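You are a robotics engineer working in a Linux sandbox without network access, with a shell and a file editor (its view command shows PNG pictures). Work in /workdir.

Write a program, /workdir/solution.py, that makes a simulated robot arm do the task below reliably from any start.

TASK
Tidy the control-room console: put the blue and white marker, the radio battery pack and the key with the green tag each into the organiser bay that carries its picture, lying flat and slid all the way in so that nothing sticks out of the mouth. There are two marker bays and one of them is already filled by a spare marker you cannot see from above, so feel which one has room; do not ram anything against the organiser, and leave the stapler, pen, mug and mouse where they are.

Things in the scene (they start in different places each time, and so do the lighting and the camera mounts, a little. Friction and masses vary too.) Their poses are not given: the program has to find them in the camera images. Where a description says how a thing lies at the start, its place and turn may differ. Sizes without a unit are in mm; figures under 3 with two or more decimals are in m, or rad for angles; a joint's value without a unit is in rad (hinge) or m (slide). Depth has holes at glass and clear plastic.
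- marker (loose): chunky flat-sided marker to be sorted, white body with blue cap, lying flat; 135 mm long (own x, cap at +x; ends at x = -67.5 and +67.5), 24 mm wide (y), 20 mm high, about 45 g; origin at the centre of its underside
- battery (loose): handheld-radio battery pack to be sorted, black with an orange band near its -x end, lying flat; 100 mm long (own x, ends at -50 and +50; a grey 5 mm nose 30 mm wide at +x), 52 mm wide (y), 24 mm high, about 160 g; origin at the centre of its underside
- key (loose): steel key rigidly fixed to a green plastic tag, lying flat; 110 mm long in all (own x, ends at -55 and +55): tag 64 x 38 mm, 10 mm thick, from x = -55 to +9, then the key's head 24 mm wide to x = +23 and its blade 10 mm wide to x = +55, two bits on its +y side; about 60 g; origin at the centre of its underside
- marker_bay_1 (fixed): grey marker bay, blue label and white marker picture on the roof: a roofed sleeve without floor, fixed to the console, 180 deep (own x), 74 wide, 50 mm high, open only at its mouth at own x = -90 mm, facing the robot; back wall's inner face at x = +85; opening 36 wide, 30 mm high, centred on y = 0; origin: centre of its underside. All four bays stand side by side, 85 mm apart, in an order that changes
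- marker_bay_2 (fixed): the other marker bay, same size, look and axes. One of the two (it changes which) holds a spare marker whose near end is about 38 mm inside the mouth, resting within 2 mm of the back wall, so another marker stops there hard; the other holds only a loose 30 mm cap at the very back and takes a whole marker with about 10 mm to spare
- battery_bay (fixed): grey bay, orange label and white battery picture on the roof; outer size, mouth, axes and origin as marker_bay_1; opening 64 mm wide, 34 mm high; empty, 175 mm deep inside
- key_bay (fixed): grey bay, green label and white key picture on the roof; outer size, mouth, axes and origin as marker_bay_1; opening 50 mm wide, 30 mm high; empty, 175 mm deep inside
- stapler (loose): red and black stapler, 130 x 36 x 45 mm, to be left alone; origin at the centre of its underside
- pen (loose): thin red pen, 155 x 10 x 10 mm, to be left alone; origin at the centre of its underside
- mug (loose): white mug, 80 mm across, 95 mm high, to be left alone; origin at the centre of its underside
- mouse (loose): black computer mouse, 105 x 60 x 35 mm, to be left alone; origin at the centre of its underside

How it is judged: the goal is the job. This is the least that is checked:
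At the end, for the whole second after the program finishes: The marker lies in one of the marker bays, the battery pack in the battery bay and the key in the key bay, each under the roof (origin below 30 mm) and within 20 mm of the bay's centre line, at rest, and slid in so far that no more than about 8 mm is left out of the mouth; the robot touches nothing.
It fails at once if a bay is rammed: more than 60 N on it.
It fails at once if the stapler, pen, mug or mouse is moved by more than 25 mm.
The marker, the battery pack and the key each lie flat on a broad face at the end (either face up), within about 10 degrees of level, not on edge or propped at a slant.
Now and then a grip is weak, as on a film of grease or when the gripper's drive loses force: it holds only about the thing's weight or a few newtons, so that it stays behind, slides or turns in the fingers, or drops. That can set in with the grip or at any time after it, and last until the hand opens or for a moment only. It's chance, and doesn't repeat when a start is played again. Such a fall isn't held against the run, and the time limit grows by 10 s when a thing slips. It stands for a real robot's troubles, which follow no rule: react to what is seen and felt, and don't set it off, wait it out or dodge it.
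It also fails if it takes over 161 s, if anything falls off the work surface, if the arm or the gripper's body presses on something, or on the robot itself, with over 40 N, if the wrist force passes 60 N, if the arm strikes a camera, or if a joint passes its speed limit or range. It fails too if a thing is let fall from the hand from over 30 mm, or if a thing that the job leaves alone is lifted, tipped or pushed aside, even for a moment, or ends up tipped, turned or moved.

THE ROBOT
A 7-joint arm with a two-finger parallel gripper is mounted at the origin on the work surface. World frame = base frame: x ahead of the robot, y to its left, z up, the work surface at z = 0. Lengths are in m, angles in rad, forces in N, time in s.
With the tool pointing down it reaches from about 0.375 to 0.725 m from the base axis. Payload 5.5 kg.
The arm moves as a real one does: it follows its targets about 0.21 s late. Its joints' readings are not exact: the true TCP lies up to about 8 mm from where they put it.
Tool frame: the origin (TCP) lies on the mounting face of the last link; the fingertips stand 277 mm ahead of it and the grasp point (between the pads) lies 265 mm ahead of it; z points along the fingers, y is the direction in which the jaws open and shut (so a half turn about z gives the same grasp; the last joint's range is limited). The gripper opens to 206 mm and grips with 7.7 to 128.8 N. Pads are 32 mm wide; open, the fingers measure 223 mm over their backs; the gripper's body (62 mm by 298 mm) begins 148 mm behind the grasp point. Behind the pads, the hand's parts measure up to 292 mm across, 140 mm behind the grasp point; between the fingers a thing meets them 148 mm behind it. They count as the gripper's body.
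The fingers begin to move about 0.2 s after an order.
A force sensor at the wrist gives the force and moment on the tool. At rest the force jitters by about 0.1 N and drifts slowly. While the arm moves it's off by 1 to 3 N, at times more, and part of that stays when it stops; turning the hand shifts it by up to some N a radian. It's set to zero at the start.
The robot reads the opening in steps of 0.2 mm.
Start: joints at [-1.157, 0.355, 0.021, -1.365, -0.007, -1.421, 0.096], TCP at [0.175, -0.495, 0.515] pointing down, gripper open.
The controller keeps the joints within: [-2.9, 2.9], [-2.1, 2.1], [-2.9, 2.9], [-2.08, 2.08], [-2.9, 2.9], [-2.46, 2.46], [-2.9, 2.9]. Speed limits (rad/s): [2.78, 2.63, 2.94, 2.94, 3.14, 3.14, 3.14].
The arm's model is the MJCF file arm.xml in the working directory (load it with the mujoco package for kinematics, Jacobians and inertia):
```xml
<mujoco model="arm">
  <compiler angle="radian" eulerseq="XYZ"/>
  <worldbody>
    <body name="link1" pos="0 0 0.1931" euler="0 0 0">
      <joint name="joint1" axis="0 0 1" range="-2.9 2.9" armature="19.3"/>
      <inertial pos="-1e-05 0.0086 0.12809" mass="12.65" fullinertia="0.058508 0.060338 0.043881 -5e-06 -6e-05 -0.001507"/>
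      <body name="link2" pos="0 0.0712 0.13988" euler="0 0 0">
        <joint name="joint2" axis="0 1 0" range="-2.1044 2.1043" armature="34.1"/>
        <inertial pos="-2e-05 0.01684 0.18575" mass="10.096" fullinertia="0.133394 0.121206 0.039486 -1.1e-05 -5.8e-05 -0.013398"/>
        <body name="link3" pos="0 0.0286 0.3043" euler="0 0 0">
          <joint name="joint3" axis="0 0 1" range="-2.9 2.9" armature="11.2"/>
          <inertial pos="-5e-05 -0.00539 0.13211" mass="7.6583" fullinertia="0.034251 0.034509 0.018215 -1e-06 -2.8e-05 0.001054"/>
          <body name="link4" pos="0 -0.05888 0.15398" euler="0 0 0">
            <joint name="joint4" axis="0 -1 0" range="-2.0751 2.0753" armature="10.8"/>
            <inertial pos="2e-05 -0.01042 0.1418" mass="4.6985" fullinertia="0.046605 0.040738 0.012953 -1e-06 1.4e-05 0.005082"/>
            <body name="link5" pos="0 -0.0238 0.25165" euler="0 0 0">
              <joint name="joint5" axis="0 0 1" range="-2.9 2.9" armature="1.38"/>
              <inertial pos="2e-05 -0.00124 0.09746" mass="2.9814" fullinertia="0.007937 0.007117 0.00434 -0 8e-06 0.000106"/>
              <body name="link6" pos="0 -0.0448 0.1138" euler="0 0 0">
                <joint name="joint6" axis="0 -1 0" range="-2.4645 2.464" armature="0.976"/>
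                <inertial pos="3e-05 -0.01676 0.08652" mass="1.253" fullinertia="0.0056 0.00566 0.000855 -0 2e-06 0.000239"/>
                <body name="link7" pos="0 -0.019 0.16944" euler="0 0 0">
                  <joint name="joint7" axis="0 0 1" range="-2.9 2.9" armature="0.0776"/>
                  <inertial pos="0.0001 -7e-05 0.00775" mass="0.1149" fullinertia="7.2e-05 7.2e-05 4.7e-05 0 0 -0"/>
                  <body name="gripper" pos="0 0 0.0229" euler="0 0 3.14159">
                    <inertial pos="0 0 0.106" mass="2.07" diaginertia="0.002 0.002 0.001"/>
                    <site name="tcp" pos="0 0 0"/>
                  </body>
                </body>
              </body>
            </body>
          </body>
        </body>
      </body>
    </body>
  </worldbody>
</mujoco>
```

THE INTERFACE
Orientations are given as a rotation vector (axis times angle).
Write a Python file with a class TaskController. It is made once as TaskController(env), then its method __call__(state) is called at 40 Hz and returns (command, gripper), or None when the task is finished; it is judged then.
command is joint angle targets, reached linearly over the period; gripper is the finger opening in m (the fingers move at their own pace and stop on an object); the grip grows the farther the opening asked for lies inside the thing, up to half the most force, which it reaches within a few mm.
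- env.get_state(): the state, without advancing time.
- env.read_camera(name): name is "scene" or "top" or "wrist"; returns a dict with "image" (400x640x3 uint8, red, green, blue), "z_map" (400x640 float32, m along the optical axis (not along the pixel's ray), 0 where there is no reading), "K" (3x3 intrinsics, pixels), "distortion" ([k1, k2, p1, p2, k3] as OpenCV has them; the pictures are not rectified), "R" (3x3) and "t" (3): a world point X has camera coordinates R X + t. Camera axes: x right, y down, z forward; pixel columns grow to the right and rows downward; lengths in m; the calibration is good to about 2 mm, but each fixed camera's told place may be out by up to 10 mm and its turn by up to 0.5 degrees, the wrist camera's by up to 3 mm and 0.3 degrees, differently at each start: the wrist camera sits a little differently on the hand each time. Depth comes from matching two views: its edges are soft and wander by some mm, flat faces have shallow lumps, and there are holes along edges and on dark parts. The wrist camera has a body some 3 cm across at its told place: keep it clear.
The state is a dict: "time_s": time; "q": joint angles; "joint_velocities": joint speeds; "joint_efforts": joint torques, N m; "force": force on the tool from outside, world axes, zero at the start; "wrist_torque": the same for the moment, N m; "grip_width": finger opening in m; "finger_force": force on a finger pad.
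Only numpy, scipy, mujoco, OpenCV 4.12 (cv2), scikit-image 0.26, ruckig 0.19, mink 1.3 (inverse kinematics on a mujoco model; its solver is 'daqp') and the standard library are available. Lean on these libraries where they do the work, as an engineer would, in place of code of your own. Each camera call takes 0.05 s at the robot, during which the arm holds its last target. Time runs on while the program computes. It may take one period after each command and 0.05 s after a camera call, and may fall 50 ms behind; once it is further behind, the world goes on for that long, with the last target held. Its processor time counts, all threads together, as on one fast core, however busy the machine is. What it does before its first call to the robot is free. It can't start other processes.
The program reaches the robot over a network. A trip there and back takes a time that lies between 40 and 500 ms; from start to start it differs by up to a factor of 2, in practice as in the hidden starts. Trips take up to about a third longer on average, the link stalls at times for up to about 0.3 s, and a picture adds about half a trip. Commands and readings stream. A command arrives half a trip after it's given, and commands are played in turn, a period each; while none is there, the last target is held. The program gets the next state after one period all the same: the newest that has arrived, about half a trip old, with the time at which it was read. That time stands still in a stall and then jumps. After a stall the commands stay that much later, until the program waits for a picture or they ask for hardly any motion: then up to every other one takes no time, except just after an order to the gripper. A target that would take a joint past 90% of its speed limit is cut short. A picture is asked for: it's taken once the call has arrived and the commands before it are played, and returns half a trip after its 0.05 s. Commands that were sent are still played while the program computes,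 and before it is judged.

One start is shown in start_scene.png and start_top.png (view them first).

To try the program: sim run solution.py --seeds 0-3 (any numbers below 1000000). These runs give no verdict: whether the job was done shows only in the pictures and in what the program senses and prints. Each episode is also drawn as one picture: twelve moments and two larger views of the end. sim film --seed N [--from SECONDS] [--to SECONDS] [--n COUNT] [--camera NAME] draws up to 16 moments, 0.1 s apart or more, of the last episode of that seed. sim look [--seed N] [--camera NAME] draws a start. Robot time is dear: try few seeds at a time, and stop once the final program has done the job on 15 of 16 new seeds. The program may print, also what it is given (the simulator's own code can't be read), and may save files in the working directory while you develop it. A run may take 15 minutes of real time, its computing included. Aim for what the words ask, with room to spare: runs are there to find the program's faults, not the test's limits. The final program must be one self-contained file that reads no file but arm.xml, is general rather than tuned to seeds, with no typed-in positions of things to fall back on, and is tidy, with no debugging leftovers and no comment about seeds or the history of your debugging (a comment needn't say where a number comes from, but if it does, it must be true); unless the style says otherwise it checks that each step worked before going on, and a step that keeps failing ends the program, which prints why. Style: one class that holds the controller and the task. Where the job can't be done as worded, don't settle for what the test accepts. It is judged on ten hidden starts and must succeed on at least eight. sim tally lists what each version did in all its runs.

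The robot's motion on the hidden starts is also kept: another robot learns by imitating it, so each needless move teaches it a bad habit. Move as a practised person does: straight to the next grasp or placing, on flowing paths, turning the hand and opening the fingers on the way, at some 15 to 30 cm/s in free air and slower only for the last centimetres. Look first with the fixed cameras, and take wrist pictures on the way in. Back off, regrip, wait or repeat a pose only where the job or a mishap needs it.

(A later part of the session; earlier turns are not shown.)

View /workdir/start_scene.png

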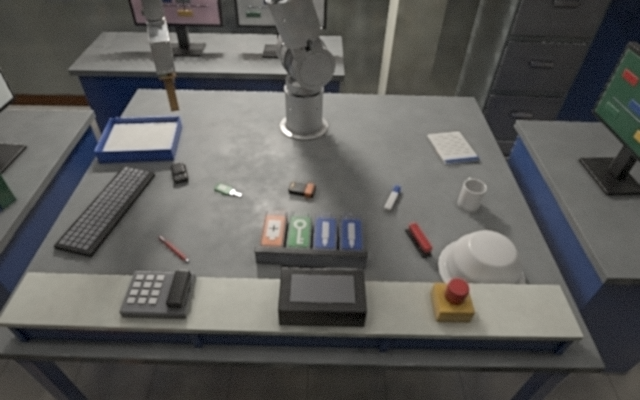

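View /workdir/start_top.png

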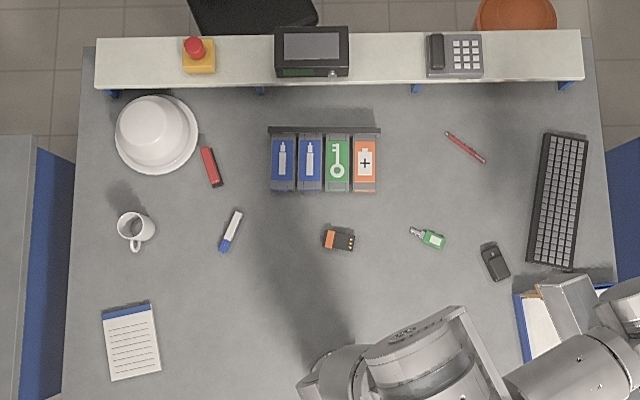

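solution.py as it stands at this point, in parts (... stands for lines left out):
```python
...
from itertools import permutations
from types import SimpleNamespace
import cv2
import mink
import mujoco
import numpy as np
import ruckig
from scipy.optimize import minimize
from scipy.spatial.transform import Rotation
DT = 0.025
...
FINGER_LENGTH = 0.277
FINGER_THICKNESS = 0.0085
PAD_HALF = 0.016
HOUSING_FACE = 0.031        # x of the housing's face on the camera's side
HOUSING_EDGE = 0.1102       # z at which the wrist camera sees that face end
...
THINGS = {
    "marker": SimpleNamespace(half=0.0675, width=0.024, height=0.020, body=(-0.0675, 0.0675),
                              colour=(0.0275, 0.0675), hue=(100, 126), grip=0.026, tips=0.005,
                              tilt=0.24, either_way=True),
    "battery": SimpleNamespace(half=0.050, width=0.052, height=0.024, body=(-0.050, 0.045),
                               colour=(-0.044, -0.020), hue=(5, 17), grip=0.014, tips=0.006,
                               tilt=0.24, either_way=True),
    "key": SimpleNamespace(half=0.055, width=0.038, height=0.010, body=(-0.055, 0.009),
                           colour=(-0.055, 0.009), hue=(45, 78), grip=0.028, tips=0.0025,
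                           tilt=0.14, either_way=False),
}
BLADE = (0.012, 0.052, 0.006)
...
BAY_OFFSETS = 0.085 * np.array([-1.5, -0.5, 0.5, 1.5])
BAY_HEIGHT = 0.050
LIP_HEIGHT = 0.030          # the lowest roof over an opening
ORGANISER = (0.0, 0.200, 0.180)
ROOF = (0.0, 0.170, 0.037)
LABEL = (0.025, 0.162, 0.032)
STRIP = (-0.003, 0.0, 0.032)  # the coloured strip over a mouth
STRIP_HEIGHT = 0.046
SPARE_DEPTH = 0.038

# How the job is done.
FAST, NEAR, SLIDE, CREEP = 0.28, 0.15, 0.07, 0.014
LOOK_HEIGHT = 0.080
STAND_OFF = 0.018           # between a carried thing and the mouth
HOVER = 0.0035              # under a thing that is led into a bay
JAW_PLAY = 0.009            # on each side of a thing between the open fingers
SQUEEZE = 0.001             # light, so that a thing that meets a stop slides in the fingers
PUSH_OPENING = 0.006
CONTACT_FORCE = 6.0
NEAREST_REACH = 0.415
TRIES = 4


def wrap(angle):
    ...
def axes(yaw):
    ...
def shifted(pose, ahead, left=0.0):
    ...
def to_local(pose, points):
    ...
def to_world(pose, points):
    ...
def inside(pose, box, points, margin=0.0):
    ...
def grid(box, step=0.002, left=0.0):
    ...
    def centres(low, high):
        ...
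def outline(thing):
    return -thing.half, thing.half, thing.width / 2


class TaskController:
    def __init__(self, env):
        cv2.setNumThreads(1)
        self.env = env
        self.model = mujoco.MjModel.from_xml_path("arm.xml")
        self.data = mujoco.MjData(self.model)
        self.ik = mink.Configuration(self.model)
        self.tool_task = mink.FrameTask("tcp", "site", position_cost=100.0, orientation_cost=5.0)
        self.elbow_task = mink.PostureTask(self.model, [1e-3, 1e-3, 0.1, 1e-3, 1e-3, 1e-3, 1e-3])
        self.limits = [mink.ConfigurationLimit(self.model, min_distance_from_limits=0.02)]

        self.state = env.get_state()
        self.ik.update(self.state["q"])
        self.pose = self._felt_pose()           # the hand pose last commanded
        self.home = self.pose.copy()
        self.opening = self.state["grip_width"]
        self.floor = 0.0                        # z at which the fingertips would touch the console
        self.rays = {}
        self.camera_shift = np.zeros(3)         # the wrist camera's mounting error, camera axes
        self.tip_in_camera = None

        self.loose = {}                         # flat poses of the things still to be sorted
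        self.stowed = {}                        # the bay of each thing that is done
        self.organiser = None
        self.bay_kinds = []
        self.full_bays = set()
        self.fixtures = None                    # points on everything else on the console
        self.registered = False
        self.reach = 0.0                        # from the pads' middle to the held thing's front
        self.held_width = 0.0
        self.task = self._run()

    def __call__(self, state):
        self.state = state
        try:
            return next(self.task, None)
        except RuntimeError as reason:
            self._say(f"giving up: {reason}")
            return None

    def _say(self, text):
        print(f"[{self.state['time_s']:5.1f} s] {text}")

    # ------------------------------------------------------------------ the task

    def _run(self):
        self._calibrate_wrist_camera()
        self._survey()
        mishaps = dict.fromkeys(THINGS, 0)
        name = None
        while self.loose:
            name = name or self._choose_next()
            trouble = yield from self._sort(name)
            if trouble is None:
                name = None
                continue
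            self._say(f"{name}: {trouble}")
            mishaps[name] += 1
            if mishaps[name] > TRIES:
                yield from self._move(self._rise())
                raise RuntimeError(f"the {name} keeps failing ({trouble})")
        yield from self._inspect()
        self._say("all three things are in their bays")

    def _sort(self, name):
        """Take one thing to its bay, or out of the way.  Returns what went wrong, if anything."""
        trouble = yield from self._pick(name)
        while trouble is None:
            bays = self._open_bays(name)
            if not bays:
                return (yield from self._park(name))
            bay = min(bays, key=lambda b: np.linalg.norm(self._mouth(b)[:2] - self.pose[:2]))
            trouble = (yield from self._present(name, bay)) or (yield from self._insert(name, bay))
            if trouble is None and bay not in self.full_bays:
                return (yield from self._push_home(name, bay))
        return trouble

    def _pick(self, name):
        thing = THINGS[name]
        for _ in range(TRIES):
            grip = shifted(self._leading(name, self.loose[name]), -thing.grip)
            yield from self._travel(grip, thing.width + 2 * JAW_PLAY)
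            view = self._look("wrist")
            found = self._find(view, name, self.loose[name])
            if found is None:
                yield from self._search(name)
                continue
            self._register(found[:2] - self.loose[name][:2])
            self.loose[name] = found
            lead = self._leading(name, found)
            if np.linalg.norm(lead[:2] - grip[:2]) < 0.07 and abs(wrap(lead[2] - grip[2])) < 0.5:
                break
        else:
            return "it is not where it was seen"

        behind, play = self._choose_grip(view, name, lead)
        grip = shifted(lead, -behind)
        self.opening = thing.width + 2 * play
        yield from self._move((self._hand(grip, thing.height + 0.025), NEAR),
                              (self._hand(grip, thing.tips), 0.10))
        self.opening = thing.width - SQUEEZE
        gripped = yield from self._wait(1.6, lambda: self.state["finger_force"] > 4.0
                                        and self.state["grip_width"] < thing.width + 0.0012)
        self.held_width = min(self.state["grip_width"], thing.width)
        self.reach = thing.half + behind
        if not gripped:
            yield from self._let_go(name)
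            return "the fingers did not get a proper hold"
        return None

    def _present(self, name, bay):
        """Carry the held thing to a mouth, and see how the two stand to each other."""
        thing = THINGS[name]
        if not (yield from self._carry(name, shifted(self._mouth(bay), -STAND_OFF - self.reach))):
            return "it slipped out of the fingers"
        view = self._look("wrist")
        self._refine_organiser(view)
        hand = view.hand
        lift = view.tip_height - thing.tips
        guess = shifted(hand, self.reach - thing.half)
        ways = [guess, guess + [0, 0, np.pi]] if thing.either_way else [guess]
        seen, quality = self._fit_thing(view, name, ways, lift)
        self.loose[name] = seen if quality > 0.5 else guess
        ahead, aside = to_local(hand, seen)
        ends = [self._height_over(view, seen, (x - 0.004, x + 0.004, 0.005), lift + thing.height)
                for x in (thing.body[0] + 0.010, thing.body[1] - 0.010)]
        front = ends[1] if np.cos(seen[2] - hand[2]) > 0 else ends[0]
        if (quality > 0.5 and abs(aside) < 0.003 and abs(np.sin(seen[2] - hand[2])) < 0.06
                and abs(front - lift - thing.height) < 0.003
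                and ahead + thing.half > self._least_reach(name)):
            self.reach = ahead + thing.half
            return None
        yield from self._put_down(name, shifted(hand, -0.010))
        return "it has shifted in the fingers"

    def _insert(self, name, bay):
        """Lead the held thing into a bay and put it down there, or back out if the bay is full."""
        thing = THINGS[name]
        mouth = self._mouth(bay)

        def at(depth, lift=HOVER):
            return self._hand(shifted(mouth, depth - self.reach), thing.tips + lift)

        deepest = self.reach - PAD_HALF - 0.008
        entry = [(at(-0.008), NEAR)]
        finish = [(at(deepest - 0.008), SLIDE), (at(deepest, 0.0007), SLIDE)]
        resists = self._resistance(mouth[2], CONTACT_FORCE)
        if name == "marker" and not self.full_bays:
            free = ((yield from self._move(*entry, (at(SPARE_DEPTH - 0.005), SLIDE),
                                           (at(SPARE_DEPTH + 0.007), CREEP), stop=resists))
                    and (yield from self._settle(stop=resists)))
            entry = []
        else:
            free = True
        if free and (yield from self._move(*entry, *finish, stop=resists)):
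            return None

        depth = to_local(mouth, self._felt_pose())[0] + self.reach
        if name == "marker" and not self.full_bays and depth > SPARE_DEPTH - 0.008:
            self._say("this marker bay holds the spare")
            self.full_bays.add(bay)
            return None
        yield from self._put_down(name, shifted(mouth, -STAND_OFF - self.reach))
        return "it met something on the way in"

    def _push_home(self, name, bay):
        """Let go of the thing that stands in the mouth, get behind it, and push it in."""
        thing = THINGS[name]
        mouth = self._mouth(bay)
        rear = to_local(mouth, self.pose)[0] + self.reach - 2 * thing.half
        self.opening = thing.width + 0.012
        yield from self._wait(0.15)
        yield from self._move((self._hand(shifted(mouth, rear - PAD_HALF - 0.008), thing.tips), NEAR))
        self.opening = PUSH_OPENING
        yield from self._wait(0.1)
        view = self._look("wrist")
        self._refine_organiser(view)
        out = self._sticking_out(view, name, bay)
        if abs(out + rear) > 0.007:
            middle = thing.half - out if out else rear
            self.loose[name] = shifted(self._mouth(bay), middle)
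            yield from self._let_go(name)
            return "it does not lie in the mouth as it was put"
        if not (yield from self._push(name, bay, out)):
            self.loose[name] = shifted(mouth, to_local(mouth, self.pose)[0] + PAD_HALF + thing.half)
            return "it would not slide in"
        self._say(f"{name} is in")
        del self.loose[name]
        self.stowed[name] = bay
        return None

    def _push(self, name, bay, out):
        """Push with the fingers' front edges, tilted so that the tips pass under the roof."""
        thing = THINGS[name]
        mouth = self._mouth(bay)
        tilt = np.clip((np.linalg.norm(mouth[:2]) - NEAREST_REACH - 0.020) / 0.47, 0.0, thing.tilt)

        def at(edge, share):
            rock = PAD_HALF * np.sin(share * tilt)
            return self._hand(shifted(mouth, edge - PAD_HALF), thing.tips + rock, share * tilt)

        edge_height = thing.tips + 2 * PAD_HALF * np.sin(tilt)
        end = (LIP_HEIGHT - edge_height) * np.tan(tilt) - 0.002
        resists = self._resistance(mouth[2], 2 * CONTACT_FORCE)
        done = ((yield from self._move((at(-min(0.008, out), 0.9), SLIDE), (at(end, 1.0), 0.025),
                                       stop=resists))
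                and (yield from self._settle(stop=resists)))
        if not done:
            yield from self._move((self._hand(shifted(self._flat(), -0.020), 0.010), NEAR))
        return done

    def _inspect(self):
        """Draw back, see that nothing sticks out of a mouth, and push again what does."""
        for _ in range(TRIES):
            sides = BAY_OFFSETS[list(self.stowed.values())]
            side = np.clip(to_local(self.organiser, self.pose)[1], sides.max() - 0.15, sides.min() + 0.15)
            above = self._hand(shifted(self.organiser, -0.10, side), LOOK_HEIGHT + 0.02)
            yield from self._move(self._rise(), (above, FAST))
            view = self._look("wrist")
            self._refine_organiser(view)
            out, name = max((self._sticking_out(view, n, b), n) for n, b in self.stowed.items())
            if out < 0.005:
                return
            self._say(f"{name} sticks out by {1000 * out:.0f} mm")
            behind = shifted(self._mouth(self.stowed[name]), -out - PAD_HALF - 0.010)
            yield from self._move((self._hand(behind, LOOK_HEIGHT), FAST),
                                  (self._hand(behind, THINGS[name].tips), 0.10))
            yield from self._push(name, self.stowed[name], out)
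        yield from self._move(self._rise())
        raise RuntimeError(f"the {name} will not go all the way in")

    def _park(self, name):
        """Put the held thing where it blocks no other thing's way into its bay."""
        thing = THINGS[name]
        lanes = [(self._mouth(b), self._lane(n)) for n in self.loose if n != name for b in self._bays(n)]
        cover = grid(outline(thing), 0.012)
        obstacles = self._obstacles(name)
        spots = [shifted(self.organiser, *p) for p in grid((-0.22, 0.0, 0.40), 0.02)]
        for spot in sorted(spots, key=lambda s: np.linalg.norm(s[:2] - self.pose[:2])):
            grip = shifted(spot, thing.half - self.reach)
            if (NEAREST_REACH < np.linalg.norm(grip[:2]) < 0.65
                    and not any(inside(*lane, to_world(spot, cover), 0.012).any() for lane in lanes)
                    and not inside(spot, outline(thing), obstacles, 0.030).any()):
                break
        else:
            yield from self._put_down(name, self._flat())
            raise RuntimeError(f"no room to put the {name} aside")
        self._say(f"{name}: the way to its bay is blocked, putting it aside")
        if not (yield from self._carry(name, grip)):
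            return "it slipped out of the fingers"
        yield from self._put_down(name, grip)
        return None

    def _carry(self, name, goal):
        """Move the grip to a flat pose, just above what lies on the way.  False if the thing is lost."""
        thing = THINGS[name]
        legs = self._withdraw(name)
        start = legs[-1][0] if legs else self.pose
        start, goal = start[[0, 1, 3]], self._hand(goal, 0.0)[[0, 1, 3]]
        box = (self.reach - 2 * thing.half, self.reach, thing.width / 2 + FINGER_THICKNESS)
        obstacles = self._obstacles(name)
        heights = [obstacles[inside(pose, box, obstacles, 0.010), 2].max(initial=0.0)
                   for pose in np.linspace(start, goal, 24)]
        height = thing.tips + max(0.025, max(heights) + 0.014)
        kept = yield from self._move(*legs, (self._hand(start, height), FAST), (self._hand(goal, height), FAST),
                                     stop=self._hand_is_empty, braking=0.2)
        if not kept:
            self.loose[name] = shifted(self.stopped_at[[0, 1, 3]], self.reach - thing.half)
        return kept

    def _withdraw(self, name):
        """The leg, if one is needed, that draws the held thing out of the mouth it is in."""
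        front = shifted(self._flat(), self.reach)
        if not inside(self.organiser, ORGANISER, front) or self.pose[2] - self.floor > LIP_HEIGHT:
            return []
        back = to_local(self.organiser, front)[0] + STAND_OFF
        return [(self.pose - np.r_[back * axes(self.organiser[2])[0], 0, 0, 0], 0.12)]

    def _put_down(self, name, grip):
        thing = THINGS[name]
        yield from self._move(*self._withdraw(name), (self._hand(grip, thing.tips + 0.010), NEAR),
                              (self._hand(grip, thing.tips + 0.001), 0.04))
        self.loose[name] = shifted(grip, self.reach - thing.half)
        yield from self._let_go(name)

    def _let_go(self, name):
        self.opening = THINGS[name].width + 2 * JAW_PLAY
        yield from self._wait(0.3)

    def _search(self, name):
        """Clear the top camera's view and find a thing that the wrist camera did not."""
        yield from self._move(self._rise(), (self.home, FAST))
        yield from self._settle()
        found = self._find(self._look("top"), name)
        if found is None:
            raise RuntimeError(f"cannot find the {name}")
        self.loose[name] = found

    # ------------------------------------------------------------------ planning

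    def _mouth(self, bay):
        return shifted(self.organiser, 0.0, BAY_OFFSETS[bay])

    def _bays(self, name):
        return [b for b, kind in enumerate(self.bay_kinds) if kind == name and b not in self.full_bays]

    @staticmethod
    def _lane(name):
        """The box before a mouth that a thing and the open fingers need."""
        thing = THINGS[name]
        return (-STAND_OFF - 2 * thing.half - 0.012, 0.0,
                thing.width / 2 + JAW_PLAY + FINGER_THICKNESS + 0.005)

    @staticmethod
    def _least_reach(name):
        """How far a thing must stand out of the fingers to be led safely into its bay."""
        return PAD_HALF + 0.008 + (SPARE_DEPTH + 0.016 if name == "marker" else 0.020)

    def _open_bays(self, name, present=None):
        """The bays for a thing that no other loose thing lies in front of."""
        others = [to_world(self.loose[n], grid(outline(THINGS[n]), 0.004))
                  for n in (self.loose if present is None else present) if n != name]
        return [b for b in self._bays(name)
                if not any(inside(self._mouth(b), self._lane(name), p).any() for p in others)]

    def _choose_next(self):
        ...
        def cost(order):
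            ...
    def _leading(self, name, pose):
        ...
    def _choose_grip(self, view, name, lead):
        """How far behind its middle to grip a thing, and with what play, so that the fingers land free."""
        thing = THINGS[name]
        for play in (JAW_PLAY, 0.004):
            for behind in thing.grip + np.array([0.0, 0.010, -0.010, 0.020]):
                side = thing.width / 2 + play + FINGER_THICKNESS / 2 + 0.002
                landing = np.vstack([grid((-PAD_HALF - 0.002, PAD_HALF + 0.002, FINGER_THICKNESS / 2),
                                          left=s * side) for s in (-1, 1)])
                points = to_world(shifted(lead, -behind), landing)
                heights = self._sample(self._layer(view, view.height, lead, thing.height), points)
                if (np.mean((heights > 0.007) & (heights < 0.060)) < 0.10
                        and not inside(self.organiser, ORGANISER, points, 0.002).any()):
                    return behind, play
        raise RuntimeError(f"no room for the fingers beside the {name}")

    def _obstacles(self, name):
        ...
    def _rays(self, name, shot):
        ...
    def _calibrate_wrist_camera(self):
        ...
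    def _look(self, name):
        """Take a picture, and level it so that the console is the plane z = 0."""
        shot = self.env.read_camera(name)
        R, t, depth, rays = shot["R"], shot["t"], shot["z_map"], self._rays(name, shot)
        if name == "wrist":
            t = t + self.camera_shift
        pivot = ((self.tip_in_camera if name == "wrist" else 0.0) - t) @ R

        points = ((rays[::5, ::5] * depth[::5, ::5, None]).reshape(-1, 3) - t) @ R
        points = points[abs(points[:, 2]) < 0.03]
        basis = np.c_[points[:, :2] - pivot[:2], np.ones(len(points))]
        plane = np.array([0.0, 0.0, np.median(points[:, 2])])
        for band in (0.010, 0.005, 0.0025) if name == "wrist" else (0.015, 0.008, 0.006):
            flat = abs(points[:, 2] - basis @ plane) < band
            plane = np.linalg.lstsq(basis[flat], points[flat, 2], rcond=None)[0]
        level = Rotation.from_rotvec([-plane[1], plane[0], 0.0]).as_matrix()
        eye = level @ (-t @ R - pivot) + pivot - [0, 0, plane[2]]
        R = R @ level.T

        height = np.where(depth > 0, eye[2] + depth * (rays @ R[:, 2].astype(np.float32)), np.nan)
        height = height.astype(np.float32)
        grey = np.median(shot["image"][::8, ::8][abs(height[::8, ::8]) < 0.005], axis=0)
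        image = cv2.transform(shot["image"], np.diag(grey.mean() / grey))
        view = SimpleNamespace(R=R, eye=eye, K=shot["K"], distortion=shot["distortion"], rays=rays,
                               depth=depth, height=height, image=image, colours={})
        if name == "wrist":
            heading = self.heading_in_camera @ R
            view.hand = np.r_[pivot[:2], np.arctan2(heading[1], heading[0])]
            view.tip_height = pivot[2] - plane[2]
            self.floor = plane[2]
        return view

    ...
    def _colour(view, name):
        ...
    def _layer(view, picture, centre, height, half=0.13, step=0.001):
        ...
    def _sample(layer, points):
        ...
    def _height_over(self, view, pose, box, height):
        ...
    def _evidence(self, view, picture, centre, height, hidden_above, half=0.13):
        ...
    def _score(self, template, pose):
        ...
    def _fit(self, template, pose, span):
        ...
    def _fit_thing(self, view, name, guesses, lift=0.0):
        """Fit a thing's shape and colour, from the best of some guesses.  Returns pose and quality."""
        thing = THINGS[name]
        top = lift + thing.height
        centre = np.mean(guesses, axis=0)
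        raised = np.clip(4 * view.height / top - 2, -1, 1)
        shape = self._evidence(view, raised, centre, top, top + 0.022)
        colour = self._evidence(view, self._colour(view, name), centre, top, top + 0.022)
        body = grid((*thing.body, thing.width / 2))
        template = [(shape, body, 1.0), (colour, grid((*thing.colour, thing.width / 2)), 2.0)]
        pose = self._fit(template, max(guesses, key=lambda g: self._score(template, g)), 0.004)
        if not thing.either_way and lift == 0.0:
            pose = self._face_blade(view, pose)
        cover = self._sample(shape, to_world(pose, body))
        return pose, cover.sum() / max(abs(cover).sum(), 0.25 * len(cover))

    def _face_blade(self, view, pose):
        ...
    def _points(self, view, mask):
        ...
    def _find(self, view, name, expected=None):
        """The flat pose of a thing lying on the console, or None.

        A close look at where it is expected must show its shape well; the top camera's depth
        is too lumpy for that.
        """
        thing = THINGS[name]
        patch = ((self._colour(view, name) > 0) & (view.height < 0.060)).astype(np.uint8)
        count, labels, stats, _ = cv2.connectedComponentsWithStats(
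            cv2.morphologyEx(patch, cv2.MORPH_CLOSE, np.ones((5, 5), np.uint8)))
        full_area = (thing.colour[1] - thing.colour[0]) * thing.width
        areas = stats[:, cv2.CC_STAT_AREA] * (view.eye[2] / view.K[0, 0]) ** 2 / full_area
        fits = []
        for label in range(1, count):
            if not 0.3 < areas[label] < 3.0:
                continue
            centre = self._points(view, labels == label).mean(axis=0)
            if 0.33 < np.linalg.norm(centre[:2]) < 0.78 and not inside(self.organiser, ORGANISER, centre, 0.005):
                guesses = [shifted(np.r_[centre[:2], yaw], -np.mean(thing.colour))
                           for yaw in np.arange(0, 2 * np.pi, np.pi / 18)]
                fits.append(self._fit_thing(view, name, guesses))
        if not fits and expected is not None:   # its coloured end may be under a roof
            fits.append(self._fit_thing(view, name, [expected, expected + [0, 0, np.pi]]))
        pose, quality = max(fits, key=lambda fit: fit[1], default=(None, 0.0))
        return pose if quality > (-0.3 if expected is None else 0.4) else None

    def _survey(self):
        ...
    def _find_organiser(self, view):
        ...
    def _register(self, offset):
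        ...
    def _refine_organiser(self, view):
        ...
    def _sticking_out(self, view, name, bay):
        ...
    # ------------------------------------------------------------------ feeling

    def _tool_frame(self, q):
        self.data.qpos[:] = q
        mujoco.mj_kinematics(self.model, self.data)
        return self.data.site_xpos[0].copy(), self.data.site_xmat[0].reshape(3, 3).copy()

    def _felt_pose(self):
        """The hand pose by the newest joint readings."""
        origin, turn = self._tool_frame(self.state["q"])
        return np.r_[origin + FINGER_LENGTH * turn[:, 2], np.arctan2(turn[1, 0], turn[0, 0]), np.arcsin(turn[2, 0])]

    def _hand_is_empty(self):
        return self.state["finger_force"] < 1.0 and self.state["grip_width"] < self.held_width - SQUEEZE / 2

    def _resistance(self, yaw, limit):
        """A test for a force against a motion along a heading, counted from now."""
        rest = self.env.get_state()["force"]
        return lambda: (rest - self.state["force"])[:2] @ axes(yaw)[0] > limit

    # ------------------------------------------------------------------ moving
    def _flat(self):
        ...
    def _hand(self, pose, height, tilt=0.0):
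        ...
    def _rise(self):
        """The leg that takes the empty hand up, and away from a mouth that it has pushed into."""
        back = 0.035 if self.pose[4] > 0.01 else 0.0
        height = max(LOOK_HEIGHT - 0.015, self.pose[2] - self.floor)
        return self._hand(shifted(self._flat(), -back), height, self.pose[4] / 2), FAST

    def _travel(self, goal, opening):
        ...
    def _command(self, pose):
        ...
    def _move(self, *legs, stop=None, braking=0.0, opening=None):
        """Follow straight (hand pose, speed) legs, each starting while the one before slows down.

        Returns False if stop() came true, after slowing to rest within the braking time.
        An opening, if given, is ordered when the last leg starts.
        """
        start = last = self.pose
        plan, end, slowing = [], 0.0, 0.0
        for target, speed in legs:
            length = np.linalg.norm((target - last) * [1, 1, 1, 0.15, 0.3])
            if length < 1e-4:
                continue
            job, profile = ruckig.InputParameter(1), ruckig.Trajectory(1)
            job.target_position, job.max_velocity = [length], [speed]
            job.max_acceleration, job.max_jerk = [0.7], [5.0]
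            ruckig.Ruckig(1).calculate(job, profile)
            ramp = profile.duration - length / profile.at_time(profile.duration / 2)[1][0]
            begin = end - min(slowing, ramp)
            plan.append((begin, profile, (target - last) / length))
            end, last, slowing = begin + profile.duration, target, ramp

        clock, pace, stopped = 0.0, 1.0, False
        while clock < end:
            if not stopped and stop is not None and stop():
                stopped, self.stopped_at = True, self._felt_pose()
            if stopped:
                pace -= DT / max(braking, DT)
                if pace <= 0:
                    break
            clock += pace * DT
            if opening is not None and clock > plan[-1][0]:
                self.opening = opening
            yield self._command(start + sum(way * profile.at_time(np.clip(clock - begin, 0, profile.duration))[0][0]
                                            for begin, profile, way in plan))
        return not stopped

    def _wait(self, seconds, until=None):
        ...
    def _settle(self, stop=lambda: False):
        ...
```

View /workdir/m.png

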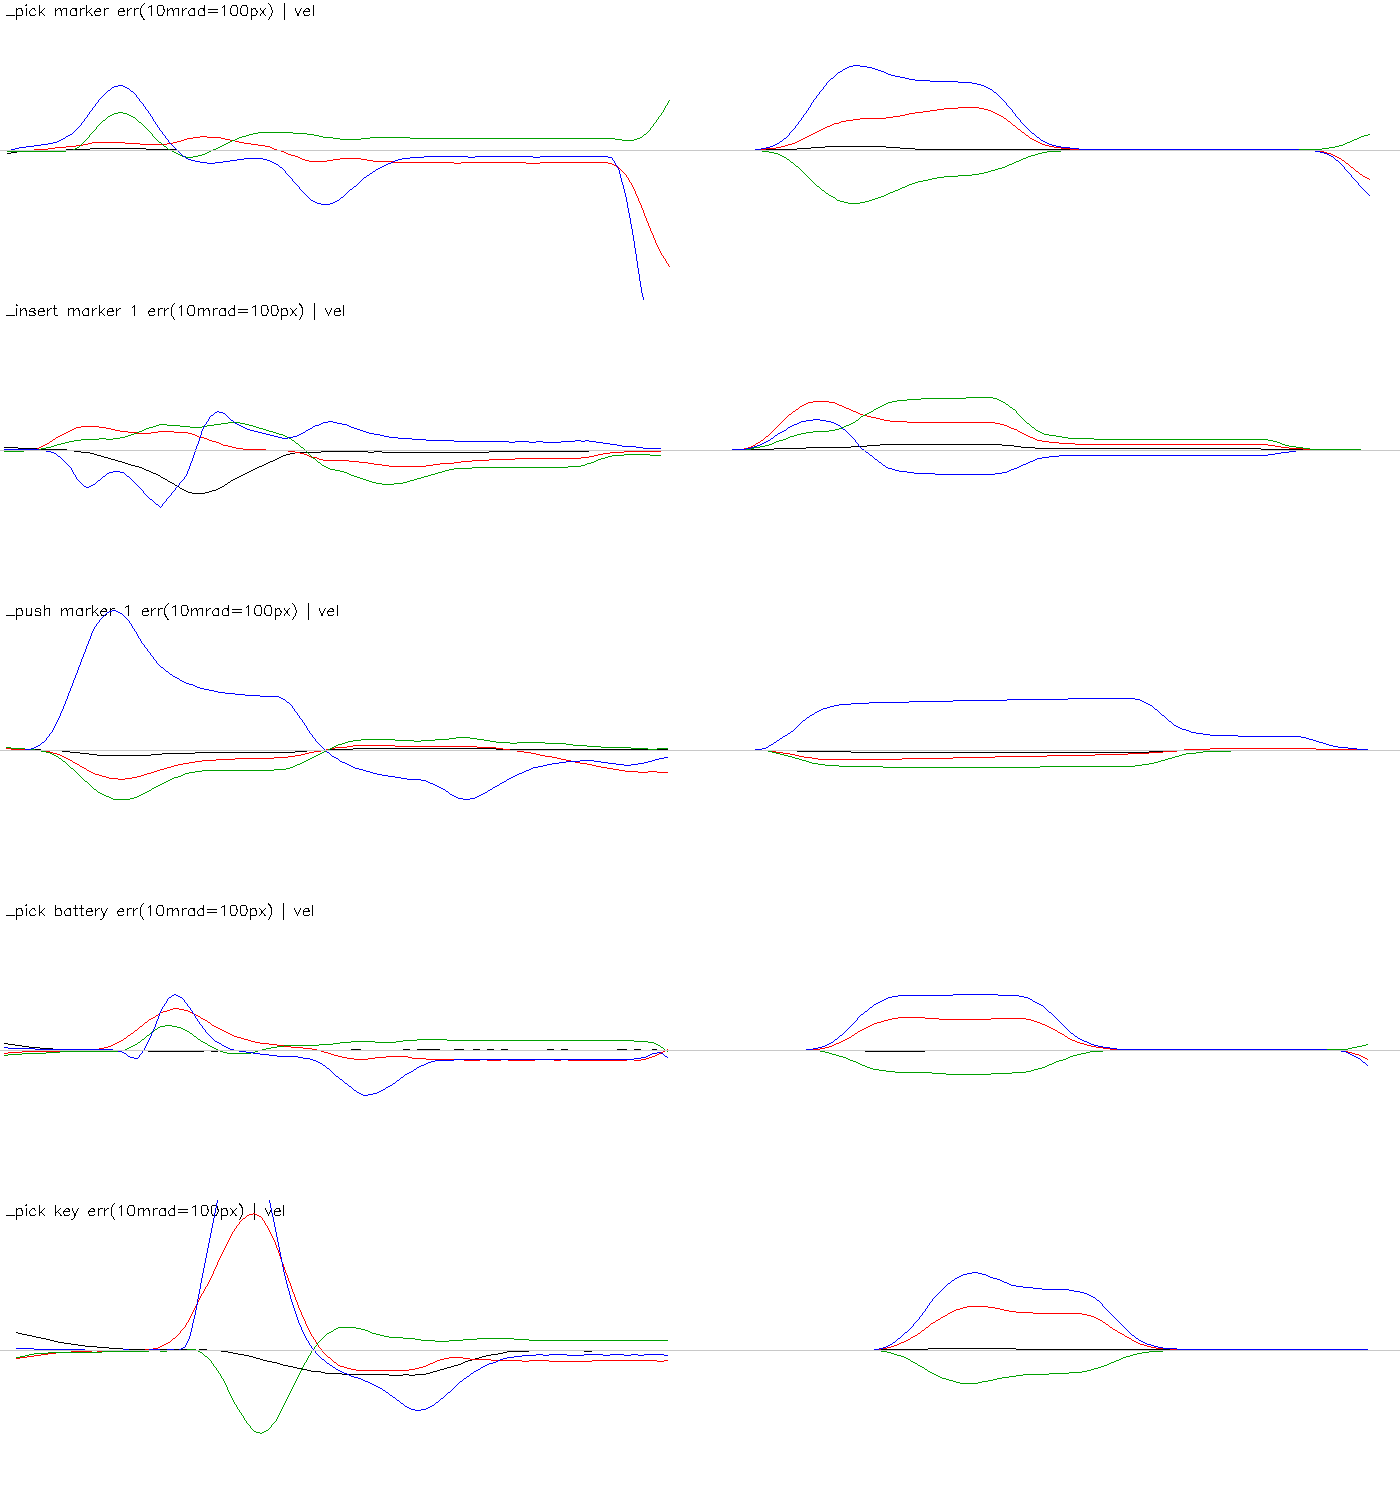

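```bash
cd /workdir; cat > ed.py <<'E'
def edit(pairs,f='solution.py'):
    s=open(f).read()
    for a,b in pairs:
        assert s.count(a)==1,(s.count(a),a)
        s=s.replace(a,b)
    open(f,'w').write(s)
def between(a,b,f='solution.py'):
    s=open(f).read();i=s.index(a);return s[i:s.index(b,i)]
E
python - <<'E'
from ed import *
edit([
("HOVER = 0.0035 ","HOVER = 0.0045 "),
("SQUEEZE = 0.001             # light, so that a thing that meets a stop slides in the fingers\n",
 "FIRM_SQUEEZE = 0.001        # how far inside a thing the fingers are sent for carrying\n"
 "LIGHT_SQUEEZE = 0.0003      # and for leading it in: if it meets a stop, it slides in the fingers\n"),
("        self.held_width = 0.0\n","        self.readings = []\n        self.stopped_at = None                  # the felt pose at which a move was last cut short\n"),
("        self.tip_in_camera = None\n","        self.tip_in_camera = None\n        self.heading_in_camera = None\n"),
("        self.state = state\n        try:","        self.state = state\n        self.readings.append(state[\"q\"].copy())\n        try:"),
(between("        self.opening = thing.width - SQUEEZE","    def _present"),
'''        self.opening = thing.width - FIRM_SQUEEZE
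        self.reach = thing.half + behind
        yield from self._wait(0.35)             # the hold is checked from the start of the lift on
        return None

'''),
(between("        if not (yield from self._carry(name, shifted(self._mouth(bay)","    def _insert"),
'''        if not (yield from self._carry(name, shifted(self._mouth(bay), -STAND_OFF - self.reach))):
            return "it slipped out of the fingers"
        view = self._look("wrist")
        self._refine_organiser(view)
        hand = view.hand
        lift = view.tip_height - thing.tips
        guess = shifted(hand, self.reach - thing.half)
        self.loose[name] = guess
        if self._hand_is_empty(name):
            return "it slipped out of the fingers"
        ways = [guess, guess + [0, 0, np.pi]] if thing.either_way else [guess]
        seen, quality = self._fit_thing(view, name, ways, lift)
        ahead, aside = to_local(hand, seen)
        nose = ahead + thing.body[1] - 0.012
        top = self._height_over(view, hand, (nose - 0.004, nose + 0.004, 0.005), lift + thing.height)
        if (quality > 0.5 and abs(aside) < 0.003 and abs(np.sin(seen[2] - hand[2])) < 0.05
                and -0.0035 < top - lift - thing.height < 0.002
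                and ahead + thing.half > self._least_depth(name) + PAD_HALF + 0.016):
            self.reach = ahead + thing.half
            return None
        yield from self._put_down(name, shifted(hand, -0.008))
        return "it has shifted in the fingers"

'''),
("        entry = [(at(-0.008), NEAR)]\n","        self.opening = thing.width - LIGHT_SQUEEZE\n        entry = [(at(-0.009), 0.10)]\n"),
("at(deepest, 0.0007)","at(deepest, 0.0015)"),
("        if name == \"marker\" and not self.full_bays:\n            free","        feeling = name == \"marker\" and not self.full_bays\n        if feeling:\n            free"),
("        if name == \"marker\" and not self.full_bays and depth > SPARE_DEPTH - 0.008:\n","        if feeling and depth > SPARE_DEPTH - 0.008:\n"),
("            self.full_bays.add(bay)\n","            self.full_bays.add(bay)\n            self.reach -= max(0.0, to_local(mouth, self.pose)[0] + self.reach - SPARE_DEPTH - 0.002)\n"),
(between("        yield from self._wait(0.15)\n        yield from self._move((self._hand(shifted(mouth, rear","        self._say(f\"{name} is in\")"),
'''        yield from self._wait(0.1)
        behind = shifted(mouth, rear - PAD_HALF - 0.008)
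        yield from self._move((self._hand(behind, thing.tips + 0.002), 0.12))
        self.opening = PUSH_OPENING
        yield from self._wait(0.05)
        view = self._look("wrist")
        self._refine_organiser(view)
        out = self._sticking_out(view, name, bay)
        if not 0.0 < out < min(0.007 - rear, 2 * thing.half - self._least_depth(name)):
            self.loose[name] = shifted(mouth, thing.half - out if out else rear)
            yield from self._let_go(name)
            return "it does not lie in the mouth as it was put"
        out = yield from self._push(name, bay, out)
        if out > 0.003:
            self.loose[name] = shifted(mouth, thing.half - out)
            return "it would not slide in"
'''),
('''        """Push with the fingers' front edges, tilted so that the tips pass under the roof."""''',
'''        """Push with the fingers' front edges, tilted so that the tips pass under the roof.

        Returns how far short of the mouth the edges stayed.
        """'''),
(between("        done = ((yield from self._move((at(-min(0.008","    def _inspect"),
'''        first = len(self.readings)
        yield from self._move((at(-min(0.008, out), 0.9), SLIDE), (at(end, 1.0), 0.025), stop=resists)
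        yield from self._wait(0.2)
        yield from self._move(self._rise())
        yield from self._wait(1.0, lambda: self._felt_pose()[2] > self.floor + thing.tips + 0.006)
        return -PAD_HALF - max(to_local(mouth, self._felt_pose(q))[0] for q in self.readings[first:])

'''),
("            if out < 0.005:\n","            if not out:\n"),
(between("        height = thing.tips + max(0.025","        if not kept:"),
'''        low = thing.height + 0.004
        high = max(low, thing.tips + max(0.020, max(heights) + 0.014))
        kept = yield from self._move(*legs, (self._hand(start, high), FAST), (self._hand(goal, high), FAST),
                                     (self._hand(goal, low), NEAR),
                                     stop=lambda: self._hand_is_empty(name), braking=0.2)
'''),
("        start = legs[-1][0] if legs else self.pose\n","        self.opening = thing.width - FIRM_SQUEEZE\n        start = legs[-1][0] if legs else self.pose\n"),
(between("        yield from self._move(*self._withdraw(name), (self._hand(grip, thing.tips + 0.010)","        self.loose[name] = shifted(grip, self.reach"),
'''        self.opening = min(self.state["grip_width"], thing.width) - LIGHT_SQUEEZE / 2
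        yield from self._move(*self._withdraw(name), (self._hand(grip, thing.tips + 0.002), 0.05))
'''),
(between("    def _least_reach","    def _open_bays"),
'''    def _least_depth(name):
        """How far a thing must be in its bay before it is safe to push it."""
        return SPARE_DEPTH + 0.008 if name == "marker" else 0.015

'''),
(between("                heights = self._sample(self._layer(view, view.height, lead","                    return behind, play"),
'''                if (np.mean(self._sample(raised, points) > 0.5) < 0.10
                        and not inside(self.organiser, ORGANISER, points, 0.002).any()):
'''),
("        for play in (JAW_PLAY, 0.004):\n","        raised = self._evidence(view, (view.height > 0.007).astype(np.float32), lead, thing.height, 0.060)\n        for play in (JAW_PLAY, 0.004):\n"),
("        shot = self.env.read_camera(name)\n        R, t","        shot = self.env.read_camera(name)\n        self.state = self.env.get_state()\n        R, t"),
("rest = self.env.get_state()[\"force\"]","rest = self.state[\"force\"].copy()"),
("        return pose, cover.sum() / max(abs(cover).sum(), 0.25 * len(cover))\n",
'''        flanks = np.vstack([grid((*thing.body, 0.002), left=s * (thing.width / 2 + 0.008)) for s in (-1, 1)])
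        crowding = np.mean(self._sample(shape, to_world(pose, flanks)) > 0.5)
        return pose, cover.sum() / max(abs(cover).sum(), 0.25 * len(cover)) - crowding
'''),
(between("        full_area = (thing.colour[1]","                guesses = [shifted(np.r_[centre[:2], yaw]"),
'''        size = np.array([thing.colour[1] - thing.colour[0], thing.width])
        pixel = view.eye[2] / view.K[0, 0]
        fits = []
        for label in range(1, count):
            if (stats[label, cv2.CC_STAT_AREA] * pixel ** 2 < 0.3 * size.prod()
                    or stats[label, 2:4].max() * pixel > 1.7 * np.linalg.norm(size)):
                continue
            centre = self._points(view, labels == label).mean(axis=0)
            if 0.33 < np.linalg.norm(centre[:2]) < 0.78 and not inside(self.organiser, ORGANISER, centre, 0.005):
'''),
(between("    def _felt_pose","        return np.r_[origin + FINGER"),
'''    def _felt_pose(self, q=None):
        """The hand pose by joint readings, the newest unless others are given."""
        origin, turn = self._tool_frame(self.state["q"] if q is None else q)
'''),
(between("    def _hand_is_empty","    def _resistance"),
'''    def _hand_is_empty(self, name):
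        return (self.state["finger_force"] < 1.0
                and self.state["grip_width"] < THINGS[name].width - 0.6 * FIRM_SQUEEZE)

'''),
("            job.max_acceleration, job.max_jerk = [0.7], [5.0]\n","            job.max_acceleration, job.max_jerk = ([0.7], [4.0]) if speed >= NEAR else ([0.4], [2.2])\n"),
("        back = 0.035 if self.pose[4] > 0.01 else 0.0\n        height = max(LOOK_HEIGHT - 0.015, self.pose[2] - self.floor)\n        return self._hand(shifted(self._flat(), -back), height, self.pose[4] / 2), FAST",
"        clear = LOOK_HEIGHT - 0.015\n        if self.pose[2] - self.floor > clear - 0.005:\n            return self.pose, FAST\n        back = 0.035 if self.pose[4] > 0.01 else 0.0\n        return self._hand(shifted(self._flat(), -back), clear, self.pose[4] / 2), FAST"),
("            if opening is not None and clock > plan[-1][0]:","            if opening is not None and clock > plan[-1][0]:"),
("        return not stopped\n","        if opening is not None:\n            self.opening = opening\n        return not stopped\n"),
])
E
python off.py | head -16 | cut -c1-150
cat > touch.py <<'E'

_B2=TaskController
class TaskController(_B2):
    def _rise(s): return super()._rise()
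    def _wait(s,sec,until=None):
        r=yield from super()._wait(sec,until)
        if sec==0.2 and s.tag.startswith('_push '):
            yield from super()._wait(1.0)
            f0=s.state['force'].copy();ax=axes(s.organiser[2])[0];p0=s.pose.copy()
            while (f0-s.state['force'])[:2]@ax<2.5 and np.linalg.norm(s.pose-p0)<.007:
                yield s._command(s.pose+np.r_[ax*.0008*DT,0,0,0])
            fp=s._felt_pose();t=s.pose[4];e=fp[2]-s.floor+PAD_HALF*np.sin(t)
            print('  TOUCH',s.tag,'tilt',round(t,3),'edge h',round(e*1e3,1),'planned',round((to_local(s.organiser,p0)[0]+PAD_HALF)*1e3,1),'contact',round((to_local(s.organiser,fp)[0]+PAD_HALF)*1e3,1),'pred',round((.03-e)*np.tan(t)*1e3,1),(s.state['force']-f0).round(1))
        return r
E
cat solution.py devtail.py touch.py > dev.py; sim run dev.py --seeds 3-5
```

```text
data/p0.pkl [0.0008 0.0021 0.    ] 0.04 0.11 [ 0.5713 -0.0842  0.0003] ['key', 'marker', 'battery', 'marker'] marker {'marker': [1, 3], 'battery': [],
    [np.float64(0.93), np.float64(1.0), np.float64(0.92)]
data/p1.pkl [-0.0019  0.0012 -0.0011] 0.04 0.09 [0.5777 0.0407 0.0787] ['marker', 'key', 'marker', 'battery'] key {'marker': [0], 'battery': [], 'key'
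    [np.float64(0.96), np.float64(0.97), np.float64(0.88)]
data/p2.pkl [-0.0002  0.0003 -0.0018] 0.04 0.09 [ 0.6137 -0.0009  0.0231] ['battery', 'marker', 'key', 'marker'] battery {'marker': [3], 'battery': [0
    [np.float64(0.88), np.float64(0.7), np.float64(0.46)]
data/p3.pkl [ 0.0009  0.0018 -0.0014] 0.04 0.09 [ 0.5265 -0.0286 -0.0975] ['marker', 'key', 'battery', 'marker'] battery {'marker': [0, 3], 'battery':
    [np.float64(0.95), np.float64(0.93), np.float64(0.65)]
data/p4.pkl [ 0.0009  0.0009 -0.0022] 0.04 0.09 [ 0.6131 -0.0108  0.1281] ['key', 'marker', 'battery', 'marker'] marker {'marker': [1, 3], 'battery': 
    [np.float64(0.8), np.float64(0.97), np.float64(0.96)]
data/p5.pkl [ 0.0001 -0.0011  0.0014] 0.04 0.09 [ 0.6074  0.0456 -0.1333] ['key', 'battery', 'marker', 'marker'] key {'marker': [2], 'battery': [], 'k
    [np.float64(0.91), np.float64(0.98), np.float64(0.91)]
data/p6.pkl [ 0.0007 -0.0022  0.0002] 0.04 0.09 [ 0.5755  0.1542 -0.0715] ['marker', 'key', 'marker', 'battery'] battery {'marker': [0, 2], 'battery':
    [np.float64(0.94), np.float64(0.98), np.float64(0.84)]
data/p7.pkl [-0.0006  0.0001 -0.0018] 0.04 0.08 [ 0.5804  0.0333 -0.0878] ['marker', 'battery', 'marker', 'key'] key {'marker': [0], 'battery': [1], '
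    [np.float64(0.97), np.float64(0.97), np.float64(0.95)]
seed 3: ran (67.88 s, 0.19 s of it while the program computed)
  peaks (forces smoothed over 0.04 s; joint_speed as a share of its limit): {'wrist_N': 10.58, 'joint_speed': 0.6}
  printed:
      org _present battery 0 [2.9 2.1 1. ] floor -5.7 []
      held battery reach 64.0 -> [64.3 -0.1] yaw -0.0 q 0.96 lift 0.0227 ff 37.0 0.051906
      org _push_home battery 0 [-0.2 -0.2 -2. ] floor -5.7 [0.2]
      out battery 61.0 expected 76.0 59.2
      TOUCH _push battery 0 tilt 0.24 edge h 13.5 planned 2.0 contact 6.2 pred 4.0 [-2.7  0.2  2.2]
    [ 24.0 s] battery is in
      org _present key 2 [-0.5 -1.5  1.8] floor -5.4 []
      held key reach 83.0 -> [82.1  0. ] yaw -0.001 q 0.97 lift 0.0176 ff 31.5 0.037769000000000004
      org _push_home key 2 [-0.  -0.2  1.7] floor -5.6 [-0.4]
      out key 54.0 expected 86.0 51.8
      TOUCH _push key 2 tilt 0.14 edge h 6.9 planned 1.2 contact 4.0 pred 3.3 [-2.5  0.2  1.4]
    [ 42.6 s] key is in
      org _present marker 3 [ 0.3 -0.4 -1.5] floor -5.4 []
      held marker reach 93.5 -> [92.6  0. ] yaw -0.0 q 0.96 lift 0.0269 ff 36.0 0.023843
      org _push_home marker 3 [-0.1 -0.4  0.3] floor -5.6 [-0.3]
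      out marker 66.0 expected 111.0 66.3
      TOUCH _push marker 3 tilt 0.24 edge h 12.5 planned 2.3 contact 5.2 pred 4.3 [-2.5  0.3  1. ]
    [ 64.2 s] marker is in
      org _inspect  [0.9 1.6 0.4] floor -5.6 []
      out battery 0.0 expected 76.0 77.0
      out key 0.0 expected 86.0 77.0
      out marker 0.0 expected 111.0 77.0
    [ 66.2 s] all three things are in their bays
    logs/0.06653.pkl
      force _present battery 0 [2.6 3.5 9.5] finger 37.2
      force _push battery 0 [-6.3  1.6  2.3] finger 2.8
      force _present key 2 [ 2.3 -1.1  5.9] finger 31.6
      force _push key 2 [-6.8  0.8  2.9] finger 2.8
      force _present marker 3 [-1.8  2.   7.1] finger 36.1
      force _push marker 3 [-6.8  2.6  1.8] finger 2.9
seed 4: ran (68.01 s, 0.27 s of it while the program computed)
  peaks (forces smoothed over 0.04 s; joint_speed as a share of its limit): {'wrist_N': 8.99, 'joint_speed': 0.51}
  printed:
      org _present key 0 [-2.9  1.5 12.3] floor -5.1 []
      held key reach 83.0 -> [83.7  0.7] yaw 0.013 q 0.96 lift 0.0182 ff 31.1 0.037769000000000004
      org _push_home key 0 [ 0.   0.2 -3.9] floor -5.3 [-0.3]
      out key 51.0 expected 86.0 49.8
      TOUCH _push key 0 tilt 0.14 edge h 6.8 planned 1.2 contact 4.5 pred 3.3 [-3.4  0.4  1.7]
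    [ 23.0 s] key is in
      org _present marker 2 [ 0.3 -1.5  1.8] floor -5.2 []
      held marker reach 93.5 -> [92.3  0.4] yaw 0.002 q 0.94 lift 0.0228 ff 35.9 0.023843
      org _push_home marker 2 [ 0.1 -0.   1.1] floor -5.4 [0.2]
      out marker 66.0 expected 111.0 66.7
      TOUCH _push marker 2 tilt 0.24 edge h 12.5 planned 2.3 contact 5.3 pred 4.3 [-2.5  0.7  0.9]
    [ 44.2 s] marker is in
      org _present battery 1 [ 0.1  0.6 -0.3] floor -5.3 []
      held battery reach 64.0 -> [63.6  0.1] yaw -0.002 q 0.97 lift 0.0226 ff 37.5 0.051906
      org _push_home battery 1 [-0.3 -0.  -0.4] floor -5.2 [-0.5]
      out battery 62.0 expected 76.0 60.1
      TOUCH _push battery 1 tilt 0.24 edge h 13.5 planned 2.0 contact 6.1 pred 4.0 [-2.6  0.5  1.3]
    [ 64.5 s] battery is in
      org _inspect  [ 0.9  0.6 -0.1] floor -5.3 []
      out key 0.0 expected 86.0 76.8
      out marker 0.0 expected 111.0 76.8
      out battery 0.0 expected 76.0 76.8
    [ 66.3 s] all three things are in their bays
    logs/0.07261.pkl
      force _present key 0 [3.9 2.  6. ] finger 31.1
      force _push key 0 [-5.5 -0.8  2.8] finger 2.9
      force _present marker 2 [ 3.  -2.7  9.1] finger 36.0
      force _push marker 2 [-5.4  1.8  2.1] finger 2.9
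      force _present battery 1 [3.  2.4 8.9] finger 37.6
seed 5: ran (68.43 s, 0.24 s of it while the program computed)
  peaks (forces smoothed over 0.04 s; joint_speed as a share of its limit): {'wrist_N': 9.11, 'joint_speed': 0.59}
  printed:
      org _present battery 3 [-1.8 -1.4  7.3] floor -5.5 []
      held battery reach 64.0 -> [63.9 -0.3] yaw 0.003 q 0.97 lift 0.0297 ff 36.9 0.051906
      org _push_home battery 3 [ 0.  -0.4  3.2] floor -5.5 [0.1]
      out battery 62.0 expected 76.0 59.7
      TOUCH _push battery 3 tilt 0.24 edge h 13.5 planned 2.0 contact 6.1 pred 4.0 [-2.5  0.3  1.3]
    [ 24.7 s] battery is in
      org _present marker 0 [ 0.1  1.2 -2.5] floor -4.5 []
      held marker reach 93.5 -> [93.6  0.1] yaw -0.008 q 0.95 lift 0.0229 ff 35.9 0.023843
      org _push_home marker 0 [ 0.1  0.5 -3.1] floor -4.6 [1.0]
      out marker 64.0 expected 111.0 65.1
      TOUCH _push marker 0 tilt 0.24 edge h 12.5 planned 2.3 contact 4.9 pred 4.3 [-2.5  0.7  0.6]
    [ 45.6 s] marker is in
      org _present key 1 [-0.4 -0.8  2.1] floor -4.7 []
      held key reach 83.0 -> [82.  -0.1] yaw 0.005 q 0.99 lift 0.0176 ff 30.8 0.037769000000000004
      org _push_home key 1 [-0.   0.2 -0.7] floor -4.9 [-0.8]
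      out key 53.0 expected 86.0 52.0
      TOUCH _push key 1 tilt 0.14 edge h 6.9 planned 1.2 contact 3.7 pred 3.3 [-2.6  1.3  0.5]
    [ 65.0 s] key is in
      org _inspect  [0.8 0.5 1.1] floor -4.9 []
      out battery 0.0 expected 76.0 76.8
      out marker 0.0 expected 111.0 76.8
      out key 0.0 expected 86.0 76.8
    [ 66.8 s] all three things are in their bays
    logs/0.07016.pkl
      force _present battery 3 [ 2.6 -3.8  7.8] finger 36.9
      force _push battery 3 [-7.4 -1.2  2.1] finger 3.0
      force _present marker 0 [1.7 1.1 9.2] finger 36.0
      force _push marker 0 [-7.  -1.6  1.8] finger 2.8
      force _present key 1 [ 2.3 -2.4  5.9] finger 30.9
      force _push key 1 [-7.1 -1.2  3. ] finger 2.8
seed 3 drawn, picture: /workdir/pics/film_17_3.png
seed 4 drawn, picture: /workdir/pics/film_17_4.png
seed 5 drawn, picture: /workdir/pics/film_17_5.png
3 run
```

```bash
cd /workdir; python - <<'E'
from ed import *
edit([("np.tan(tilt) - 0.002","np.tan(tilt) - 0.001")])
E
cat solution.py devtail.py | sed 's/bay = min(bays, key/bay = max(bays, key/' > dev.py; sim run dev.py --seeds 0-1
```

```text
seed 0: ran (54.97 s, 0.33 s of it while the program computed)
  peaks (forces smoothed over 0.04 s; joint_speed as a share of its limit): {'wrist_N': 12.11, 'joint_speed': 0.48}
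  printed:
      org _present battery 2 [1.7 0.7 9.6] floor -3.9 []
      held battery reach 64.0 -> [63.9 -0.1] yaw -0.007 q 0.96 lift 0.0253 ff 38.2 0.051906
      org _push_home battery 2 [-0.3 -0.2 -0.3] floor -3.9 [-0.3]
      out battery 63.0 expected 76.0 59.8
    [ 15.6 s] battery is in
      org _present marker 0 [-0.   0.9  2.7] floor -3.7 []
      held marker reach 93.5 -> [93.1  0.7] yaw -0.001 q 0.94 lift 0.0239 ff 35.5 0.023843
    [ 26.8 s] this marker bay holds the spare
      org _present marker 3 [ 0.1 -1.8 -1. ] floor -3.9 [-0.7]
      held marker reach 88.1 -> [91.8  0.5] yaw -0.001 q 0.95 lift 0.0211 ff 35.6 0.023843
      org _push_home marker 3 [ 0.2  0.  -0.9] floor -4.1 [0.9]
      out marker 67.0 expected 111.0 67.5
    [ 37.9 s] marker is in
      org _present key 1 [-0.4  1.3  0.6] floor -3.7 []
      held key reach 83.0 -> [82.4  0.9] yaw 0.016 q 0.97 lift 0.0204 ff 27.6 0.037558
      org _push_home key 1 [-0.1 -0.   0.3] floor -4.0 [-3.3]
      out key 54.0 expected 86.0 51.6
    [ 51.6 s] key is in
      org _inspect  [ 1.1  0.5 -0.6] floor -3.7 []
      out battery 0.0 expected 76.0 77.1
      out marker 0.0 expected 111.0 77.1
      out key 0.0 expected 86.0 77.1
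    [ 53.2 s] all three things are in their bays
    logs/0.06274.pkl
      force _present battery 2 [ 1.8  0.9 10.5] finger 38.3
      force _present marker 0 [-3.3 -3.7  6.3] finger 35.6
      force _insert marker 0 [-8.1 -1.5 -1.4] finger 35.5
      force _present marker 3 [-14.   -3.3   1.6] finger 35.6
      force _present key 1 [-2.8 -3.   5.7] finger 29.9
seed 1: ran (55.12 s, 0.26 s of it while the program computed)
  peaks (forces smoothed over 0.04 s; joint_speed as a share of its limit): {'wrist_N': 9.56, 'joint_speed': 0.56}
  printed:
      org _present key 1 [1.7 0.5 2.5] floor -4.1 []
      held key reach 83.0 -> [83.7  0.3] yaw 0.001 q 0.96 lift 0.0198 ff 29.3 0.037769000000000004
      org _push_home key 1 [-0.   0.   0.2] floor -4.3 [-1.0]
      out key 52.0 expected 86.0 50.3
    [ 16.7 s] key is in
      org _present marker 2 [ 0.1  0.4 -1.1] floor -4.0 []
      held marker reach 93.5 -> [93.7  0.6] yaw -3.138 q 0.94 lift 0.0231 ff 22.1 0.023843
    [ 26.7 s] this marker bay holds the spare
      org _present marker 0 [-0.   0.2  0.8] floor -4.2 [0.6]
      held marker reach 88.7 -> [93.3  0.6] yaw -3.139 q 0.94 lift 0.0216 ff 23.7 0.023843
      org _push_home marker 0 [ 0.2  0.1 -0.1] floor -4.3 [1.0]
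      out marker 68.0 expected 111.0 65.9
    [ 37.3 s] marker is in
      org _present battery 3 [ 0.3 -1.2  0.1] floor -4.3 []
      held battery reach 64.0 -> [63.1 -0. ] yaw 3.138 q 0.94 lift 0.0298 ff 37.5 0.051906
      org _push_home battery 3 [-0.1 -0.2  2.5] floor -4.3 [-0.7]
      out battery 58.0 expected 76.0 60.5
    [ 51.5 s] battery is in
      org _inspect  [ 0.5  1.1 -1.3] floor -3.9 []
      out key 0.0 expected 86.0 76.7
      out marker 0.0 expected 111.0 76.7
      out battery 0.0 expected 76.0 76.7
    [ 53.4 s] all three things are in their bays
    logs/0.08945.pkl
      force _present key 1 [2.2 2.  6.6] finger 29.4
      force _present marker 2 [-2.4  3.2  8.6] finger 35.5
      force _present marker 0 [-9.1  3.6  1.5] finger 35.6
      force _present battery 3 [2.  4.1 8.1] finger 37.6
seed 0 drawn, picture: /workdir/pics/film_19_0.png
seed 1 drawn, picture: /workdir/pics/film_19_1.png
2 run
```

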